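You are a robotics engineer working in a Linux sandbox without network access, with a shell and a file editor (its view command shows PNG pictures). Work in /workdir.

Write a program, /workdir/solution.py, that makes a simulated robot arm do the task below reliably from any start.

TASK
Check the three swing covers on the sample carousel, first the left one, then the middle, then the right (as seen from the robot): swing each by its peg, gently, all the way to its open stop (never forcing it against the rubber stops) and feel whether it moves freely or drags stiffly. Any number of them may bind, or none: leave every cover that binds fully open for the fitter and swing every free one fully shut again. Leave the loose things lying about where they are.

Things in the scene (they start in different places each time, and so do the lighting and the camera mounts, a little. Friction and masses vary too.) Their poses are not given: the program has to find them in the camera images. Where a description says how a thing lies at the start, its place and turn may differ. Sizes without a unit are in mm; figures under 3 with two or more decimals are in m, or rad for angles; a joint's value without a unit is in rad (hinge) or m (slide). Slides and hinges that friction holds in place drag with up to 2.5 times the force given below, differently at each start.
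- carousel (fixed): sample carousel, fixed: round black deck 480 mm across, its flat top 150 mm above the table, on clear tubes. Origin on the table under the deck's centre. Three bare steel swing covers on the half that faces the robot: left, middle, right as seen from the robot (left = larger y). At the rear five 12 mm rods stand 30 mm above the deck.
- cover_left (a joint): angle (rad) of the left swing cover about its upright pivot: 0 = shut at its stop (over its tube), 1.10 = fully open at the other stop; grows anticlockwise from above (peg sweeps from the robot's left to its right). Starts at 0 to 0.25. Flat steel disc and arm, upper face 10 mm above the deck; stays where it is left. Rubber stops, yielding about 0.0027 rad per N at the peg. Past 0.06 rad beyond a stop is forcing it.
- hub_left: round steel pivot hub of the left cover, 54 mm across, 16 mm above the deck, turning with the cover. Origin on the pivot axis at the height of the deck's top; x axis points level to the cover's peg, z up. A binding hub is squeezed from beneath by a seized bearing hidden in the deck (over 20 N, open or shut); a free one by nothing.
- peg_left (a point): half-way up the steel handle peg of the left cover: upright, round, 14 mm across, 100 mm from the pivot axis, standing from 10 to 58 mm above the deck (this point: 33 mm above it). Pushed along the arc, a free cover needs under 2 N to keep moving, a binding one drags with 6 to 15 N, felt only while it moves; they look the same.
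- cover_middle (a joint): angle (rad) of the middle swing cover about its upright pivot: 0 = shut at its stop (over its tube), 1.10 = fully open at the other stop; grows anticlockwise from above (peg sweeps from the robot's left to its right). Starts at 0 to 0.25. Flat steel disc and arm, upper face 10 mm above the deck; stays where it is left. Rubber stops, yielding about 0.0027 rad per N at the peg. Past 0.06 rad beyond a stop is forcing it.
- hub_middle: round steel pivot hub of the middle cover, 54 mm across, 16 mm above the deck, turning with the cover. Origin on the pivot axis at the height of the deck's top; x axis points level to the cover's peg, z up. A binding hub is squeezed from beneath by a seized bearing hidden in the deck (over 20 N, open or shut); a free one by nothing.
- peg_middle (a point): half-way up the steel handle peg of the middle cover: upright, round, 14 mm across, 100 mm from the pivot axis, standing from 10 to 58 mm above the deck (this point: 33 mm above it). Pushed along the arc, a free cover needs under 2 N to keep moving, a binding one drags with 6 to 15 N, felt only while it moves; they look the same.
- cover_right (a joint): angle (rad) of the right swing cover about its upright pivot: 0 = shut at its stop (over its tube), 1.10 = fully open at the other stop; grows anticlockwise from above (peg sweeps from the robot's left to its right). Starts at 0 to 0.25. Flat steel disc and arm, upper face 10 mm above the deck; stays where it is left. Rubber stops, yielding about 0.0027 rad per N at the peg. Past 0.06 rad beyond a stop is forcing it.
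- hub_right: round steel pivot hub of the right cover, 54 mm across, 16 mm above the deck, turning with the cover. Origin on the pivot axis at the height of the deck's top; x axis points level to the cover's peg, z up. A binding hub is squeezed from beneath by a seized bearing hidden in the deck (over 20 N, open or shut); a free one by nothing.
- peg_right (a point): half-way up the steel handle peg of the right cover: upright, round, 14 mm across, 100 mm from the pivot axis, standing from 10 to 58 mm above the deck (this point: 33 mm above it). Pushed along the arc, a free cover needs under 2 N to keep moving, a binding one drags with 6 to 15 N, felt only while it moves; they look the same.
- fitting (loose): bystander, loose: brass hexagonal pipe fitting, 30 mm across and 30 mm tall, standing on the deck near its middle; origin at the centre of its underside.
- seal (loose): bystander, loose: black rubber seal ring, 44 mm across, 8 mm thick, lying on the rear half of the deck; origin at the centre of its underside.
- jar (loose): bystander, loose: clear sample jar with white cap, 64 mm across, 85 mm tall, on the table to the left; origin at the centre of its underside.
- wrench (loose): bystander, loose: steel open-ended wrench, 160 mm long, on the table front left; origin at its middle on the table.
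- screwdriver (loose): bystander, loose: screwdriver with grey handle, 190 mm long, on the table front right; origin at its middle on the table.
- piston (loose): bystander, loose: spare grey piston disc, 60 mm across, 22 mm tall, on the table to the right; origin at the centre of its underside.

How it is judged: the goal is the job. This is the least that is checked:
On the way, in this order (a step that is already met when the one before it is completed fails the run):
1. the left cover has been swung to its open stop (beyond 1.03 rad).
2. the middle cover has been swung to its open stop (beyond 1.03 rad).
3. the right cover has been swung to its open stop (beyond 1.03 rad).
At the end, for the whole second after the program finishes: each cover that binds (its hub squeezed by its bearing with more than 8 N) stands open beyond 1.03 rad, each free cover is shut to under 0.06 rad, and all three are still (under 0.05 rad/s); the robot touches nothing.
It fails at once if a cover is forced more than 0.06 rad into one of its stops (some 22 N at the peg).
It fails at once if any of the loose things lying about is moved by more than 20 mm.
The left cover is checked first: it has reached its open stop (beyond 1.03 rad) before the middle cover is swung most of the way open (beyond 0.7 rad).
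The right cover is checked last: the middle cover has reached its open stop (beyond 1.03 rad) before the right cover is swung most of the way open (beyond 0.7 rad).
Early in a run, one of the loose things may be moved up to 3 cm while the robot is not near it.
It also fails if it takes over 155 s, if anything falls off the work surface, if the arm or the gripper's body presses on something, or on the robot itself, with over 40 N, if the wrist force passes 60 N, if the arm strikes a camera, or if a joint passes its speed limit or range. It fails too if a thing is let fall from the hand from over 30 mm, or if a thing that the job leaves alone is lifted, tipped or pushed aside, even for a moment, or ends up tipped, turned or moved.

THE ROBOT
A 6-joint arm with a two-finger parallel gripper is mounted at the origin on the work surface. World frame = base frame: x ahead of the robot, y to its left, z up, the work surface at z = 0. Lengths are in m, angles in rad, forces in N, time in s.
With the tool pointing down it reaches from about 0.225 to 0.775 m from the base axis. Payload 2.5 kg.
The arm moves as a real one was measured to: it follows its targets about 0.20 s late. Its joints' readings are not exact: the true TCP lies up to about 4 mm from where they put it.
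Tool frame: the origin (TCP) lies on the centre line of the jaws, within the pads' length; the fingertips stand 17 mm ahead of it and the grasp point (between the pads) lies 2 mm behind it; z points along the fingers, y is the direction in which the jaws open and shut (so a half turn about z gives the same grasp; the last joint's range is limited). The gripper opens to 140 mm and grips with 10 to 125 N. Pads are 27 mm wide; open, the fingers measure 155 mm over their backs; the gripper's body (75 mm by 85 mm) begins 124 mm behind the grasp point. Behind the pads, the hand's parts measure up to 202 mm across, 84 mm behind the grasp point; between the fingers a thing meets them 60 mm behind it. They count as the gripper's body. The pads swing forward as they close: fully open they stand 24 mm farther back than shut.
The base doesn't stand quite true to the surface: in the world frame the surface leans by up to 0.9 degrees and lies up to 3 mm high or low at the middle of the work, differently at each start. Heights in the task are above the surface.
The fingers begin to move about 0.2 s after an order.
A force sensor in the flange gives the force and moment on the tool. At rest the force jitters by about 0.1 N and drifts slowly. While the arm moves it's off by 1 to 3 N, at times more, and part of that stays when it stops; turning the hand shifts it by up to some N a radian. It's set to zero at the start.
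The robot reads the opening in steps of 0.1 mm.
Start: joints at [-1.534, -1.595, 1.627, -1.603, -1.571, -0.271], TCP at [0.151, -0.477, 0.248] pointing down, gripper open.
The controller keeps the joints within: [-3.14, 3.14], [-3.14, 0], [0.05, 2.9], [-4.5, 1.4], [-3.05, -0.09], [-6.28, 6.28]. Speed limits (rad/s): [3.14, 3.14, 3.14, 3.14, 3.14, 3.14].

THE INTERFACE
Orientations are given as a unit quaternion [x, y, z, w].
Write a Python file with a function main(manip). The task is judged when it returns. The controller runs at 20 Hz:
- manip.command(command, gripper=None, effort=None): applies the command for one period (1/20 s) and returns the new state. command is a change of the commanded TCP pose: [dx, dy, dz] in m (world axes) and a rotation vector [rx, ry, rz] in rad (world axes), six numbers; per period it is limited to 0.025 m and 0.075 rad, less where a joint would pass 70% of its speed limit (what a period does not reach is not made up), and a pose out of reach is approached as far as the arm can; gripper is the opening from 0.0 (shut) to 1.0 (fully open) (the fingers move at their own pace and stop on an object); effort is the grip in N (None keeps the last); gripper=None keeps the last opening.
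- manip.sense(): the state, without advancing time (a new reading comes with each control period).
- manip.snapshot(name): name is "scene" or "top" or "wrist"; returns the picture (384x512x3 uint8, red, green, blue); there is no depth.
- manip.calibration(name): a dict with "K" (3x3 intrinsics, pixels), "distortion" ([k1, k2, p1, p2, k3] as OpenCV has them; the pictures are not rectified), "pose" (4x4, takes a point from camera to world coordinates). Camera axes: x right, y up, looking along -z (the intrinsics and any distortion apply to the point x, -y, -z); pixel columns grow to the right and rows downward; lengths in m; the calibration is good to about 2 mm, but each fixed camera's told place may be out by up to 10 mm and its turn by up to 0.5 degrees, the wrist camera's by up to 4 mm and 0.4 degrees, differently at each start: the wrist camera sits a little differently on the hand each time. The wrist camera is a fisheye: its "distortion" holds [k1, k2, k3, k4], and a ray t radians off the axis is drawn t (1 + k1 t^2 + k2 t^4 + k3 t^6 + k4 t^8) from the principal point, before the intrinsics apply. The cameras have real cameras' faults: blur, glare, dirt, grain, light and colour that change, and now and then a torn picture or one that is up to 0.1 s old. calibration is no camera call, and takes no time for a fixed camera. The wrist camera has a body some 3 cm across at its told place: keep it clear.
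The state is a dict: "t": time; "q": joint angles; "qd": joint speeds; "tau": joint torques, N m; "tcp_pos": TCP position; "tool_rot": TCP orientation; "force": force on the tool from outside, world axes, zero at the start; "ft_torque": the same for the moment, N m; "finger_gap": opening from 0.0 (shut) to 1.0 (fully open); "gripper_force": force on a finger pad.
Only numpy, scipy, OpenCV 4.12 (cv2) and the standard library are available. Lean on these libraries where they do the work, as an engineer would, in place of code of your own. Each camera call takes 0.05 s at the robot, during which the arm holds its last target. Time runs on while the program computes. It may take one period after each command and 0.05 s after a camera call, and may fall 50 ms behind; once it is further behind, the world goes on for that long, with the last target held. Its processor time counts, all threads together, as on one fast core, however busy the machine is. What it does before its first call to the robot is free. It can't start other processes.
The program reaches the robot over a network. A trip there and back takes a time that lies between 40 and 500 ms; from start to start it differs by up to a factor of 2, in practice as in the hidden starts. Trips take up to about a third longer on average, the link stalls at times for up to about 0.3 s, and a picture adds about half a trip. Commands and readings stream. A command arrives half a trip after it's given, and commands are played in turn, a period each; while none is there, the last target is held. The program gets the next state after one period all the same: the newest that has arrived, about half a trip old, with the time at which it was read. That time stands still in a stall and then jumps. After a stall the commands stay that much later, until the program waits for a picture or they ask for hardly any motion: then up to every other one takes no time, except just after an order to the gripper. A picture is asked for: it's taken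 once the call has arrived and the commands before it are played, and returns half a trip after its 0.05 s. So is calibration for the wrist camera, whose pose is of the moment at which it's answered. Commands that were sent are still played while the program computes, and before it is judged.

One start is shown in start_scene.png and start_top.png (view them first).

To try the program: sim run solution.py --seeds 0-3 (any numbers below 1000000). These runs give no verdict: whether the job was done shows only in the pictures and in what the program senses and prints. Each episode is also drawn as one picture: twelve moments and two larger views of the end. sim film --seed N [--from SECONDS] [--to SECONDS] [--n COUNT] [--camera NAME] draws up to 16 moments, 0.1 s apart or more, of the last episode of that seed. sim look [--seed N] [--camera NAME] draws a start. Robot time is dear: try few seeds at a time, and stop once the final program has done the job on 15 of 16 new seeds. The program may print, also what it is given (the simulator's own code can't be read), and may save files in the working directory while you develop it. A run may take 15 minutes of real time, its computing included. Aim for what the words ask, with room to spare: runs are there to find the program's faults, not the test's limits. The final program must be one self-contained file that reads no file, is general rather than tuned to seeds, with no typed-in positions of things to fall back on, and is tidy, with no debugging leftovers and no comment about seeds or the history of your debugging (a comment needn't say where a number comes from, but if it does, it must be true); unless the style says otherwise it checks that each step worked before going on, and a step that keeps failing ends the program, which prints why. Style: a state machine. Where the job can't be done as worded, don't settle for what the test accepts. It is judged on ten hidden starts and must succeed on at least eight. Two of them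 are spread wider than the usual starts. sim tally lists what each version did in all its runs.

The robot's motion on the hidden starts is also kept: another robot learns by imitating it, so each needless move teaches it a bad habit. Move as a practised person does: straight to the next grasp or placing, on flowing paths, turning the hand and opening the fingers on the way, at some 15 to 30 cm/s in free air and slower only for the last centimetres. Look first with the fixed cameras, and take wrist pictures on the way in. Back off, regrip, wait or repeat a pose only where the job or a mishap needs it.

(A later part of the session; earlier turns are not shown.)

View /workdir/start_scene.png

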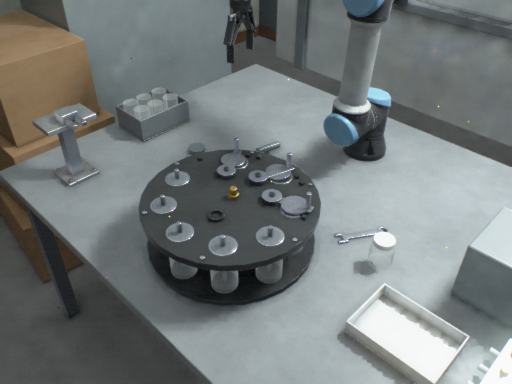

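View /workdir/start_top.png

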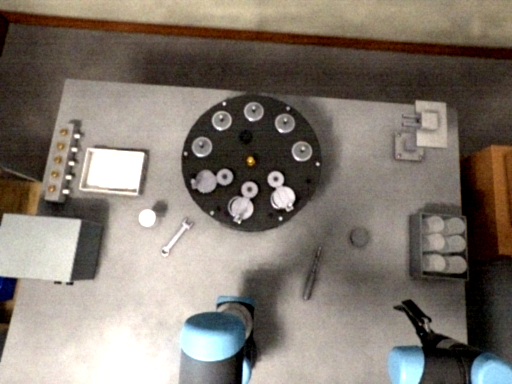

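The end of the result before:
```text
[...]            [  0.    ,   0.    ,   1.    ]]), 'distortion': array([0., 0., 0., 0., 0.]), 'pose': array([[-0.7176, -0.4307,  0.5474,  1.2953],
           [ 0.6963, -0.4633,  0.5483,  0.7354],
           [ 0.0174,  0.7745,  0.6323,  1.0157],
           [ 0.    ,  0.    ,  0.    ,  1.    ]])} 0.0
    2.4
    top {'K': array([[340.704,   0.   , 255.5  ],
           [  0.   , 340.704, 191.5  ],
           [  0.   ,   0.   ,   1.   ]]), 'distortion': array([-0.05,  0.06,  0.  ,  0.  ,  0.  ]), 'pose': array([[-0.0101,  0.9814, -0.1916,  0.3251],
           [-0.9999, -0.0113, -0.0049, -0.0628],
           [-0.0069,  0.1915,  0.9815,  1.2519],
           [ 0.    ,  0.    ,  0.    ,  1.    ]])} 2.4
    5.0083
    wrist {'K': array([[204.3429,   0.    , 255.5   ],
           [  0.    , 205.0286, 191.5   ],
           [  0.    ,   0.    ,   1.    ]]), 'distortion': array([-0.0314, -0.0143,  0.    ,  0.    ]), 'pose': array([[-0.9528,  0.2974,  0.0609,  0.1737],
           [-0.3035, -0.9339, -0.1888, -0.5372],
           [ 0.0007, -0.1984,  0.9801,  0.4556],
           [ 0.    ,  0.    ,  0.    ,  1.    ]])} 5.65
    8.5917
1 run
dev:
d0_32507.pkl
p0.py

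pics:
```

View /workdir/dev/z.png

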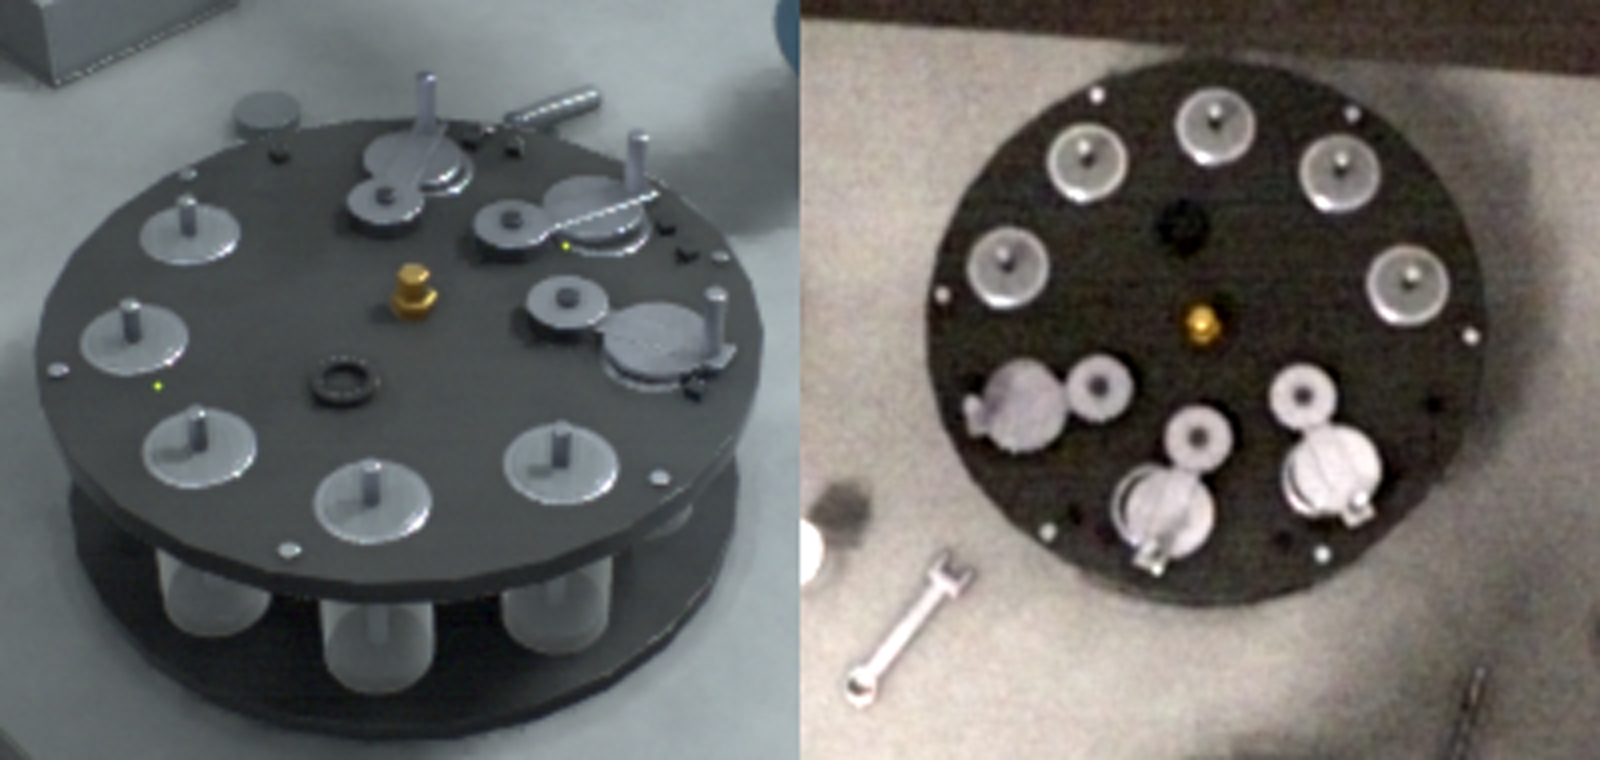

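```bash
cd /workdir; for s in 1 2 3 4 5 6; do sim look --seed $s --camera top; sim look --seed $s --camera scene; done; ls pics; sim tally
```

```text
picture: /workdir/pics/look_1.png
picture: /workdir/pics/look_2.png
picture: /workdir/pics/look_3.png
picture: /workdir/pics/look_4.png
picture: /workdir/pics/look_5.png
picture: /workdir/pics/look_6.png
picture: /workdir/pics/look_7.png
picture: /workdir/pics/look_8.png
picture: /workdir/pics/look_9.png
picture: /workdir/pics/look_10.png
picture: /workdir/pics/look_11.png
picture: /workdir/pics/look_12.png
look_1.png
look_10.png
look_11.png
look_12.png
look_2.png
look_3.png
look_4.png
look_5.png
look_6.png
look_7.png
look_8.png
look_9.png
version 1, dev/p0.py: 1 runs, on seeds 0; peak wrist force 0 N, highest fall 0 mm, largest shift of a thing to be left alone 0 mm
The program as it stands hasn't run.
```

```bash
cd /workdir; python3 -c "
import cv2,numpy as np
I=[cv2.imread('pics/look_%d.png'%i) for i in range(1,13)]
print(I[0].shape)
cv2.imwrite('dev/z.png',np.vstack([np.hstack(I[i:i+4]) for i in (0,4,8)]))"
```

View /workdir/dev/z.png

```text
(384, 512, 3)
```

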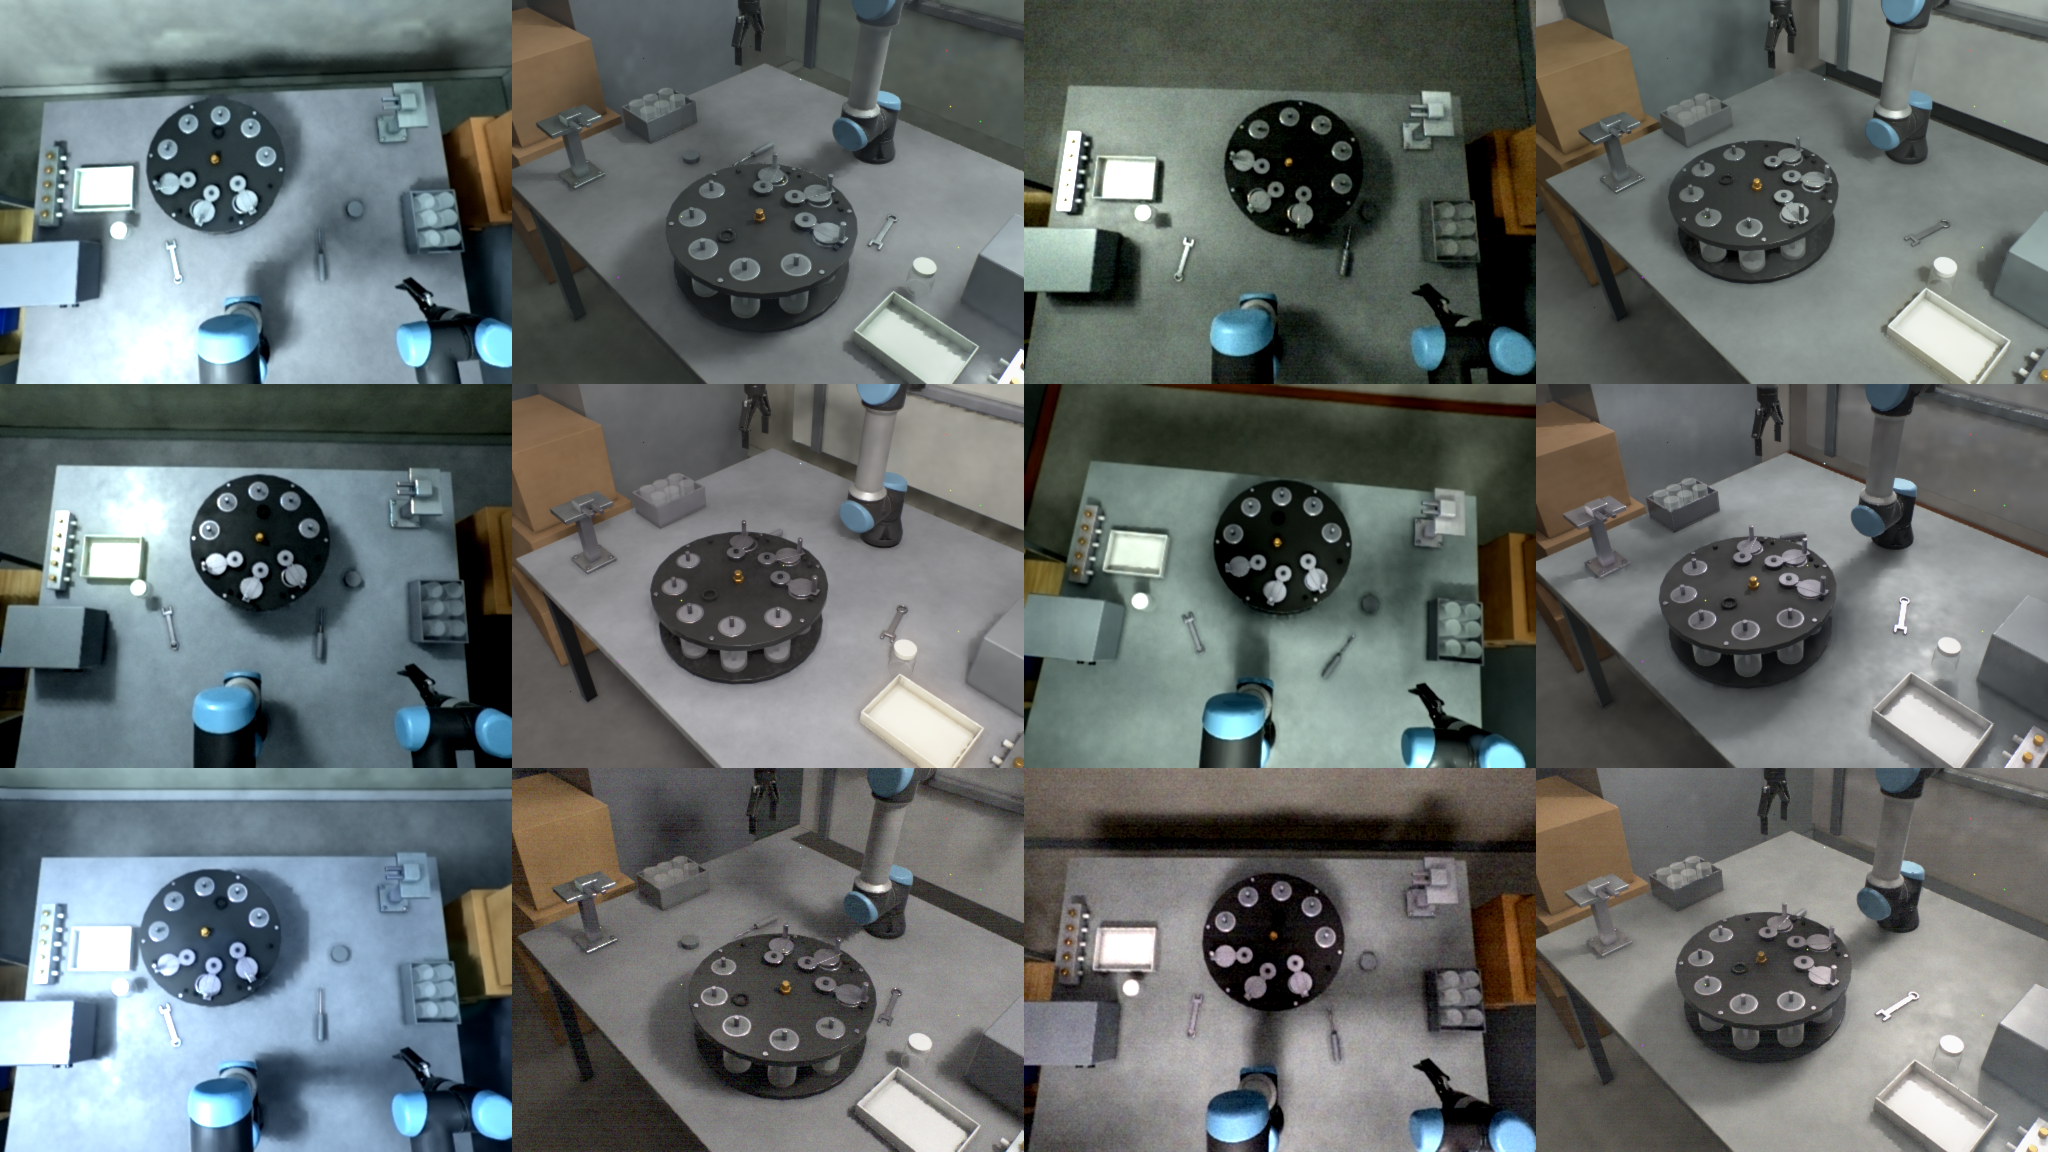

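```bash
cd /workdir; cat > dev/cam.py <<'E'
import numpy as np, cv2
def project(c,P,fish=False,pose=None):
    T=c['pose'] if pose is None else pose
    p=(np.asarray(P,float).reshape(-1,3)-T[:3,3])@T[:3,:3]*[1,-1,-1]
    z=np.zeros(3)
    if fish: return cv2.fisheye.projectPoints(p[None],z,z,c['K'],c['distortion'][:4])[0].reshape(-1,2)
    x=p[:,:2]/p[:,2:];r=(x**2).sum(1,keepdims=True);k=c['distortion']
    return x*(1+k[0]*r+k[1]*r*r)*[c['K'][0,0],c['K'][1,1]]+c['K'][:2,2]
def rect(c,img,cx,cy,z,half,res,fish=False,pose=None):
    n=int(2*half/res)+1; a=half-np.arange(n)*res
    X,Y=np.meshgrid(cx+a,cy+a,indexing='ij')
    uv=project(c,np.c_[X.ravel(),Y.ravel(),np.full(n*n,z)],fish,pose).reshape(n,n,2).astype(np.float32)
    return cv2.remap(img,uv[...,0],uv[...,1],cv2.INTER_CUBIC)
E
python3 -c "
import sys;sys.path.insert(0,'dev')
from cam import *;import pickle
d=pickle.load(open('dev/d0_32507.pkl','rb'))
a=rect(d['top'][0],d['top'][1][0],.65,-.05,.16,.35,.001)
b=rect(d['scene'][0],d['scene'][1][0],.65,-.05,.16,.35,.001)
w=cv2.resize(d['wrist'][1][0],(935,701))
cv2.imwrite('dev/z.png',np.hstack([a,b,w])[...,::-1])"
```

View /workdir/dev/z.png

```text
Traceback (most recent call last):
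  File "<string>", line 8, in <module>
    cv2.imwrite('dev/z.png',np.hstack([a,b,w])[...,::-1])
                            ~~~~~~~~~^^^^^^^^^
ValueError: all the input array dimensions except for the concatenation axis must match exactly, but along dimension 0, the array at index 0 has size 700 and the array at index 2 has size 701
```

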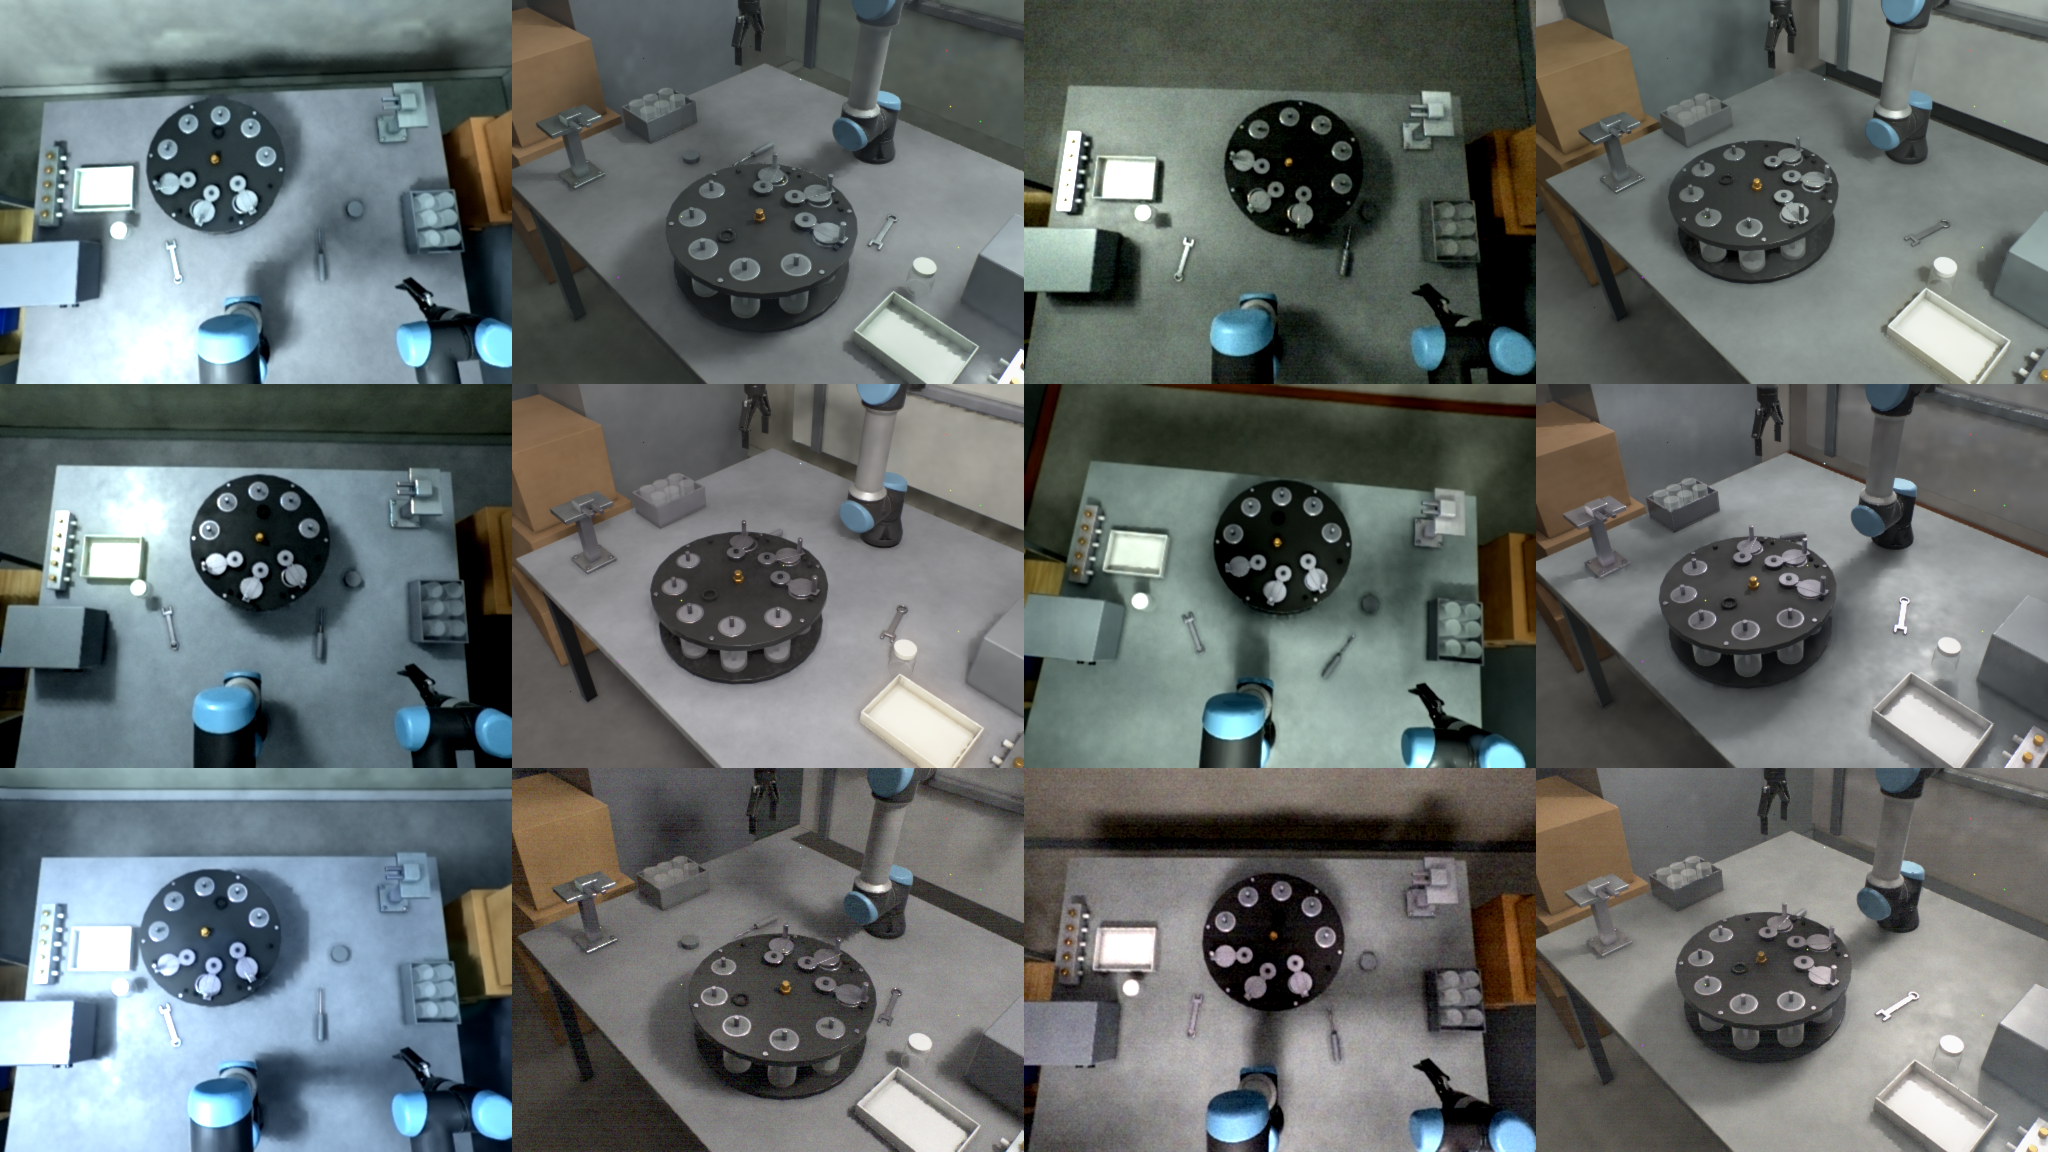

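```bash
cd /workdir; python3 -c "
import sys;sys.path.insert(0,'dev')
from cam import *;import pickle
d=pickle.load(open('dev/d0_32507.pkl','rb'))
a=rect(d['top'][0],d['top'][1][0],.65,-.05,.16,.35,.001)
b=rect(d['scene'][0],d['scene'][1][0],.65,-.05,.16,.35,.001)
w=cv2.resize(d['wrist'][1][0],(933,700))
cv2.imwrite('dev/z.png',np.hstack([a,b,w])[...,::-1])"
```

View /workdir/dev/z.png

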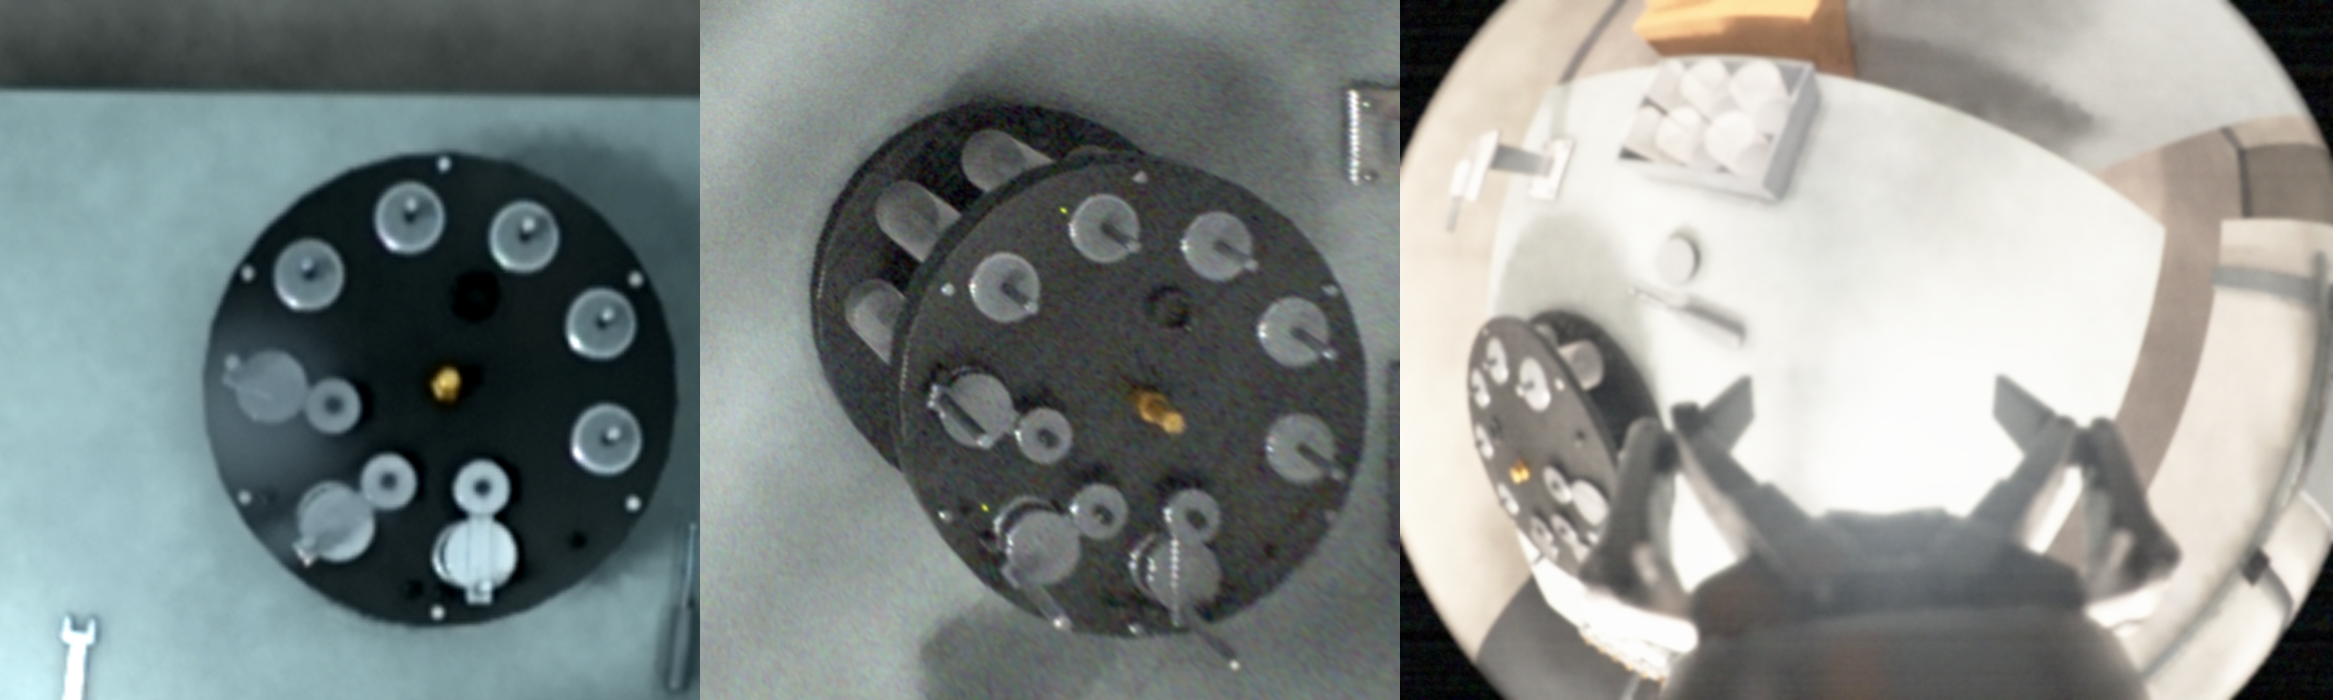

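```bash
cd /workdir; cat > dev/p1.py <<'E'
import numpy as np, cv2, pickle, time
from scipy.spatial.transform import Rotation as R
def main(m):
    s=m.sense(); log=[]; pics=[]
    r=R.from_quat(s['tool_rot']).as_matrix()
    cur=np.r_[s['tcp_pos'],np.arctan2(r[1,0],r[0,0])]
    def go(t,T,g=None):
        nonlocal cur
        a=cur.copy(); n=int(T*20)
        for i in range(1,n+1):
            u=i/n; p=a+(np.array(t)-a)*(10*u**3-15*u**4+6*u**5); d=p-cur; cur=p
            s=m.command([*d[:3],0,0,d[3]],gripper=g); log.append((cur.copy(),s))
    def pic():
        go(cur,.4)
        im=m.snapshot('wrist'); c=m.calibration('wrist'); pics.append((im,c,m.sense()))
    C=np.array([.612,-.14]); yaw=np.radians(-29)
    pic()
    go([.3,-.35,.33,-1.3],1.5,.3)
    for k in range(3):
        a=yaw+np.radians(128+52*k); h=C+.107*np.array([np.cos(a),np.sin(a)]); b=a-np.radians(20)
        p=h+.1*np.array([np.cos(b),np.sin(b)])
        go([*p,.30,b-np.pi],2.5 if k==0 else 1.5); pic()
        go([*p,.245,b-np.pi],.8); pic()
    go([*C-[.1,0],.30,yaw],1.5,.1); pic()
    go([*C-[.1,0],.30,yaw-1.5],1.5,0.); pic()
    pickle.dump((log,pics),open('/workdir/dev/d1.pkl','wb'))
E
sim run dev/p1.py --seeds 0; python3 -c "
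import pickle,cv2,numpy as np
log,p=pickle.load(open('dev/d1.pkl','rb'))
I=[x[0] for x in p]
cv2.imwrite('dev/z.png',cv2.resize(np.vstack([np.hstack(I[i:i+3]) for i in (0,3,6)])[...,::-1],None,fx=1.3,fy=1.3,interpolation=cv2.INTER_CUBIC))
from scipy.spatial.transform import Rotation as R
np.set_printoptions(precision=4,suppress=True,linewidth=150)
for im,c,s in p:
  T=np.eye(4);T[:3,:3]=R.from_quat(s['tool_rot']).as_matrix();T[:3,3]=s['tcp_pos'];X=np.linalg.inv(T)@c['pose'];print(X[:3,3],R.from_matrix(X[:3,:3]).as_rotvec(),s['tcp_pos'],s['force'],s['finger_gap'])
for c,s in log[:110:3]: print(round(s['t'],2),c,s['tcp_pos'],s['force'],round(s['finger_gap'],3))
"
```

View /workdir/dev/z.png

```text
seed 0: ran (30.52 s)
  peaks (forces smoothed over 0.04 s; joint_speed as a share of its limit): {'wrist_N': 0.76, 'joint_speed': 0.49}
seed 0 drawn, picture: /workdir/pics/film_2_0.png
1 run
[ 0.0646 -0.0027 -0.2074] [2.1166 2.1154 0.2112] [ 0.1515 -0.4765  0.2482] [ 0.0606 -0.0603  0.0831] 1.0004285714285712
[ 0.0646 -0.0027 -0.2074] [2.1166 2.1155 0.2112] [0.6143 0.0638 0.3   ] [ 3.4364 -1.854   0.1184] 0.3001285714285714
[ 0.0646 -0.0027 -0.2074] [2.1166 2.1155 0.2112] [0.6143 0.0638 0.245 ] [ 3.6017 -1.983   0.6411] 0.3001285714285714
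[ 0.0646 -0.0027 -0.2074] [2.1166 2.1155 0.2112] [ 0.4528 -0.0127  0.3   ] [-2.8936  0.3828 -0.1364] 0.3001285714285714
[ 0.0646 -0.0027 -0.2074] [2.1166 2.1155 0.2112] [ 0.4528 -0.0127  0.245 ] [-3.6035 -0.1584  0.3732] 0.3001285714285714
[ 0.0646 -0.0027 -0.2074] [2.1166 2.1155 0.2112] [ 0.4136 -0.187   0.3   ] [-9.0656 -4.6113 -0.123 ] 0.3001285714285714
[ 0.0646 -0.0027 -0.2074] [2.1166 2.1155 0.2112] [ 0.4136 -0.187   0.245 ] [-9.4092 -4.3318  0.5713] 0.3001285714285714
[ 0.0646 -0.0027 -0.2074] [2.1166 2.1155 0.2111] [ 0.512 -0.14   0.3  ] [-6.8773 -1.024  -0.1942] 0.10004285714285713
[ 0.0646 -0.0027 -0.2074] [2.1166 2.1155 0.2112] [ 0.512 -0.14   0.3  ] [ 3.958  -2.4449 -0.2457] 0.0
0.0 [ 0.1515 -0.4765  0.2482 -1.263 ] [ 0.1515 -0.4765  0.2482] [0. 0. 0.] 1.0
0.0 [ 0.1515 -0.4765  0.2482 -1.263 ] [ 0.1515 -0.4765  0.2482] [0. 0. 0.] 1.0
0.04 [ 0.1515 -0.4765  0.2482 -1.263 ] [ 0.1515 -0.4765  0.2482] [ 0.1745 -0.1547  0.0025] 1.0
1.69 [ 0.1519 -0.4762  0.2484 -1.2631] [ 0.1515 -0.4765  0.2482] [ 0.0536 -0.0128 -0.1385] 1.0
1.83 [ 0.1568 -0.472   0.2511 -1.2643] [ 0.1515 -0.4765  0.2482] [ 0.0247 -0.0992 -0.1557] 1.0
1.93 [ 0.1696 -0.4611  0.2582 -1.2675] [ 0.1515 -0.4765  0.2482] [ 0.2514  0.0606 -0.0679] 1.0
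2.04 [ 0.1903 -0.4434  0.2696 -1.2727] [ 0.1515 -0.4765  0.2482] [-0.0131 -0.08   -0.0284] 1.0
2.19 [ 0.2165 -0.4211  0.284  -1.2792] [ 0.1515 -0.4765  0.2482] [-0.0801 -0.0696 -0.1675] 1.0
2.42 [ 0.2441 -0.3976  0.2992 -1.2861] [ 0.1526 -0.4755  0.2488] [-0.5516 -0.2892 -0.9249] 0.841
2.58 [ 0.2688 -0.3766  0.3128 -1.2922] [ 0.1587 -0.4704  0.2521] [-0.712  -0.4826 -0.5647] 0.558
2.72 [ 0.2871 -0.361   0.3229 -1.2968] [ 0.17   -0.4609  0.2582] [-0.6338  0.5871 -1.5639] 0.319
2.84 [ 0.2971 -0.3524  0.3284 -1.2993] [ 0.186  -0.4477  0.267 ] [-0.8018 -0.7298 -0.4396] 0.3
2.97 [ 0.2999 -0.35    0.33   -1.3   ] [ 0.2059 -0.431   0.2779] [-0.0948  0.1152  0.2334] 0.3
3.16 [ 0.3002 -0.3498  0.33   -1.3003] [ 0.2398 -0.4025  0.2965] [-0.4694 -0.1518 -0.8441] 0.3
3.26 [ 0.3027 -0.3465  0.3297 -1.304 ] [ 0.2564 -0.3882  0.3058] [0.6918 0.3291 0.0906] 0.3
3.49 [ 0.31   -0.3369  0.329  -1.3147] [ 0.2858 -0.3627  0.3221] [ 0.254   0.8007 -0.3731] 0.3
3.57 [ 0.3234 -0.3192  0.3278 -1.3344] [ 0.2915 -0.3577  0.3253] [ 0.2863 -0.6288 -0.089 ] 0.3
3.72 [ 0.3433 -0.293   0.3259 -1.3637] [ 0.2976 -0.3522  0.3287] [ 0.0047 -0.0107 -0.3588] 0.3
3.86 [ 0.3691 -0.259   0.3234 -1.4017] [ 0.2996 -0.3504  0.3297] [-0.16   -0.5101 -0.0612] 0.3
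4.06 [ 0.3998 -0.2186  0.3205 -1.4469] [ 0.3029 -0.3461  0.3296] [-0.2849 -0.5252  0.381 ] 0.3
4.24 [ 0.4337 -0.174   0.3172 -1.4968] [ 0.3091 -0.3381  0.3291] [-0.13   -1.3245  0.4711] 0.3
4.39 [ 0.4689 -0.1276  0.3139 -1.5487] [ 0.3189 -0.3255  0.3282] [-0.8877 -0.339  -0.2361] 0.3
4.46 [ 0.5035 -0.0821  0.3106 -1.5996] [ 0.3256 -0.3169  0.3275] [ 0.573  -0.4803 -0.4115] 0.3
4.66 [ 0.5355 -0.04    0.3075 -1.6467] [ 0.3535 -0.2811  0.325 ] [ 0.7414 -1.5962 -0.3064] 0.3
4.83 [ 0.5631 -0.0036  0.3049 -1.6873] [ 0.3861 -0.2391  0.3219] [ 0.8304 -1.1161 -0.63  ] 0.3
4.95 [ 0.585   0.0253  0.3028 -1.7196] [ 0.4109 -0.207   0.3196] [ 1.7136 -0.8866  0.0343] 0.3
5.13 [ 0.6006  0.0458  0.3013 -1.7426] [ 0.4526 -0.1526  0.3158] [ 0.0271 -1.4592 -1.7247] 0.3
5.27 [ 0.6098  0.0579  0.3004 -1.7562] [ 0.4833 -0.1123  0.313 ] [ 3.0308 -2.4695 -0.121 ] 0.3
5.36 [ 0.6137  0.063   0.3001 -1.7619] [ 0.5038 -0.0851  0.3111] [ 2.4182 -0.8476  0.4068] 0.3
5.58 [ 0.6143  0.0638  0.3    -1.7628] [ 0.5477 -0.0266  0.3069] [ 2.7866 -0.7523  0.7122] 0.3
5.67 [ 0.6143  0.0638  0.3    -1.7628] [ 0.5629 -0.006   0.3054] [ 4.2974 -1.0876  0.8356] 0.3
5.85 [ 0.6143  0.0638  0.3    -1.7628] [0.5876 0.0274 0.3028] [ 3.7794 -1.6106 -0.3353] 0.3
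7.47 [ 0.6143  0.0638  0.2999 -1.7628] [0.6143 0.0638 0.3   ] [ 3.4657 -1.8147 -0.0789] 0.3
7.55 [ 0.6143  0.0638  0.2943 -1.7628] [0.6143 0.0638 0.3   ] [ 3.3418 -1.8281  0.1968] 0.3
7.78 [ 0.6143  0.0638  0.2789 -1.7628] [0.6143 0.0638 0.3   ] [ 3.4114 -1.7978  0.0401] 0.3
7.92 [ 0.6143  0.0638  0.2601 -1.7628] [0.6143 0.0638 0.3   ] [ 3.3535 -1.6206  0.0182] 0.3
8.03 [ 0.6143  0.0638  0.2477 -1.7628] [0.6143 0.0638 0.3   ] [ 3.4606 -1.9827  0.0692] 0.3
```

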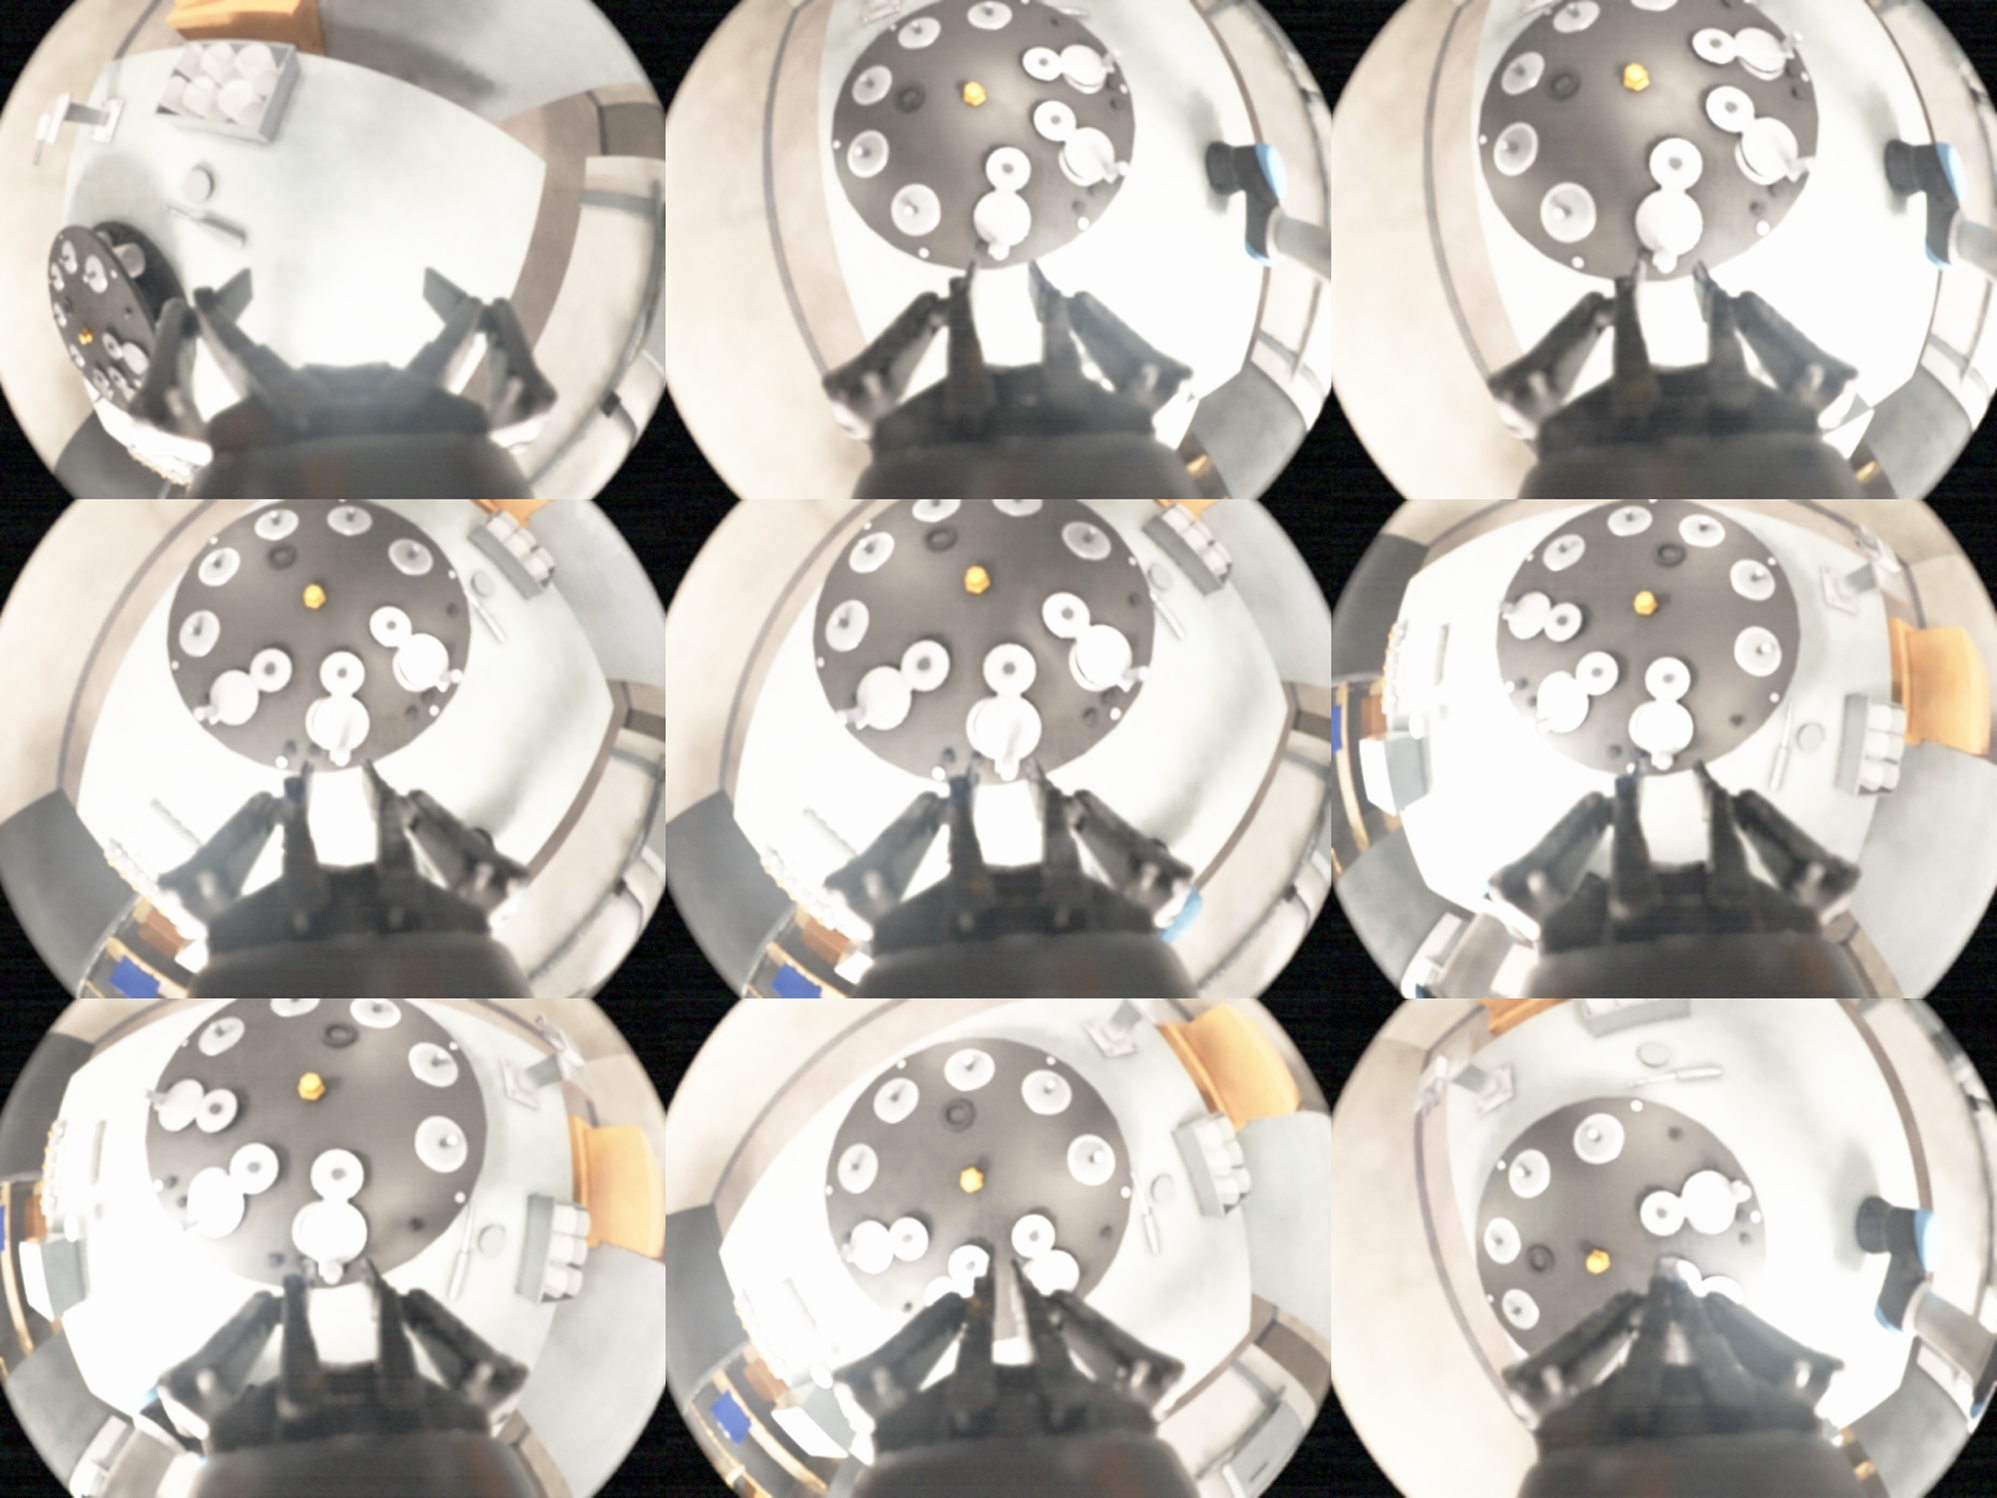

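```bash
cd /workdir; python3 -c "import matplotlib; print(matplotlib.__version__)"; cat > dev/plot.py <<'E'
import numpy as np, cv2
def panel(x,ys,title,w=950,h=260,labels=None):
    im=np.full((h,w,3),255,np.uint8); x=np.asarray(x,float); ys=np.atleast_2d(np.asarray(ys,float))
    lo,hi=np.nanmin(ys),np.nanmax(ys); hi+=1e-9
    fx=lambda v:50+(v-x.min())/(np.ptp(x)+1e-9)*(w-60); fy=lambda v:h-20-(v-lo)/(hi-lo)*(h-40)
    def ticks(a,b,n):
        s=10**np.floor(np.log10((b-a)/n)); s*=[k for k in(1,2,5,10) if (b-a)/(s*k)<=n][0]
        return np.arange(np.ceil(a/s),np.floor(b/s)+1)*s
    for v in ticks(lo,hi,8):
        cv2.line(im,(50,int(fy(v))),(w,int(fy(v))),(220,220,220)); cv2.putText(im,'%.4g'%v,(2,int(fy(v))+4),0,.4,(0,0,0))
    for v in ticks(x.min(),x.max()+1e-9,16):
        cv2.line(im,(int(fx(v)),20),(int(fx(v)),h-20),(220,220,220)); cv2.putText(im,'%.4g'%v,(int(fx(v))-8,h-5),0,.4,(0,0,0))
    for y,c in zip(ys,[(0,0,220),(0,150,0),(220,0,0),(0,0,0),(200,0,200)]):
        cv2.polylines(im,[np.c_[fx(x),fy(y)].astype(np.int32)],False,c,1,cv2.LINE_AA)
    cv2.putText(im,title,(60,14),0,.5,(0,0,0)); return im
E
python3 -c "
import sys;sys.path.insert(0,'dev')
from plot import *;import pickle
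from scipy.spatial.transform import Rotation as R
log,p=pickle.load(open('dev/d1.pkl','rb'))
S=[s for c,s in log];g=lambda k:np.array([s[k] for s in S])
t=g('t');Rm=R.from_quat(g('tool_rot')).as_matrix();F=g('force');M=g('ft_torque')
A=Rm-Rm[0]
out=[]
for n,V in(('F',F),('M/.22',M/.22)):
  b=np.linalg.lstsq(A[:,:2,:2].reshape(-1,2),V[:,:2].ravel(),rcond=None)[0];print(b)
  out.append(np.vstack([panel(t,V.T,n),panel(t,(V-A[:,:,:2]@b).T,'res'),panel(t,np.einsum('nij,ni->nj',Rm,V).T,'tool')]))
out[0]=np.vstack([out[0],panel(t,g('tcp_pos').T,'pos')]);out[1]=np.vstack([out[1],panel(t,np.arctan2(Rm[:,1,0],Rm[:,0,0]),'yaw')])
cv2.imwrite('dev/z.png',np.hstack(out))
"
```

View /workdir/dev/z.png

```text
[-7.4302241  -4.39503578]
[ 0.65808611 -1.22043654]
Traceback (most recent call last):
  File "<string>", line 1, in <module>
    import matplotlib; print(matplotlib.__version__)
    ^^^^^^^^^^^^^^^^^
ModuleNotFoundError: No module named 'matplotlib'
```

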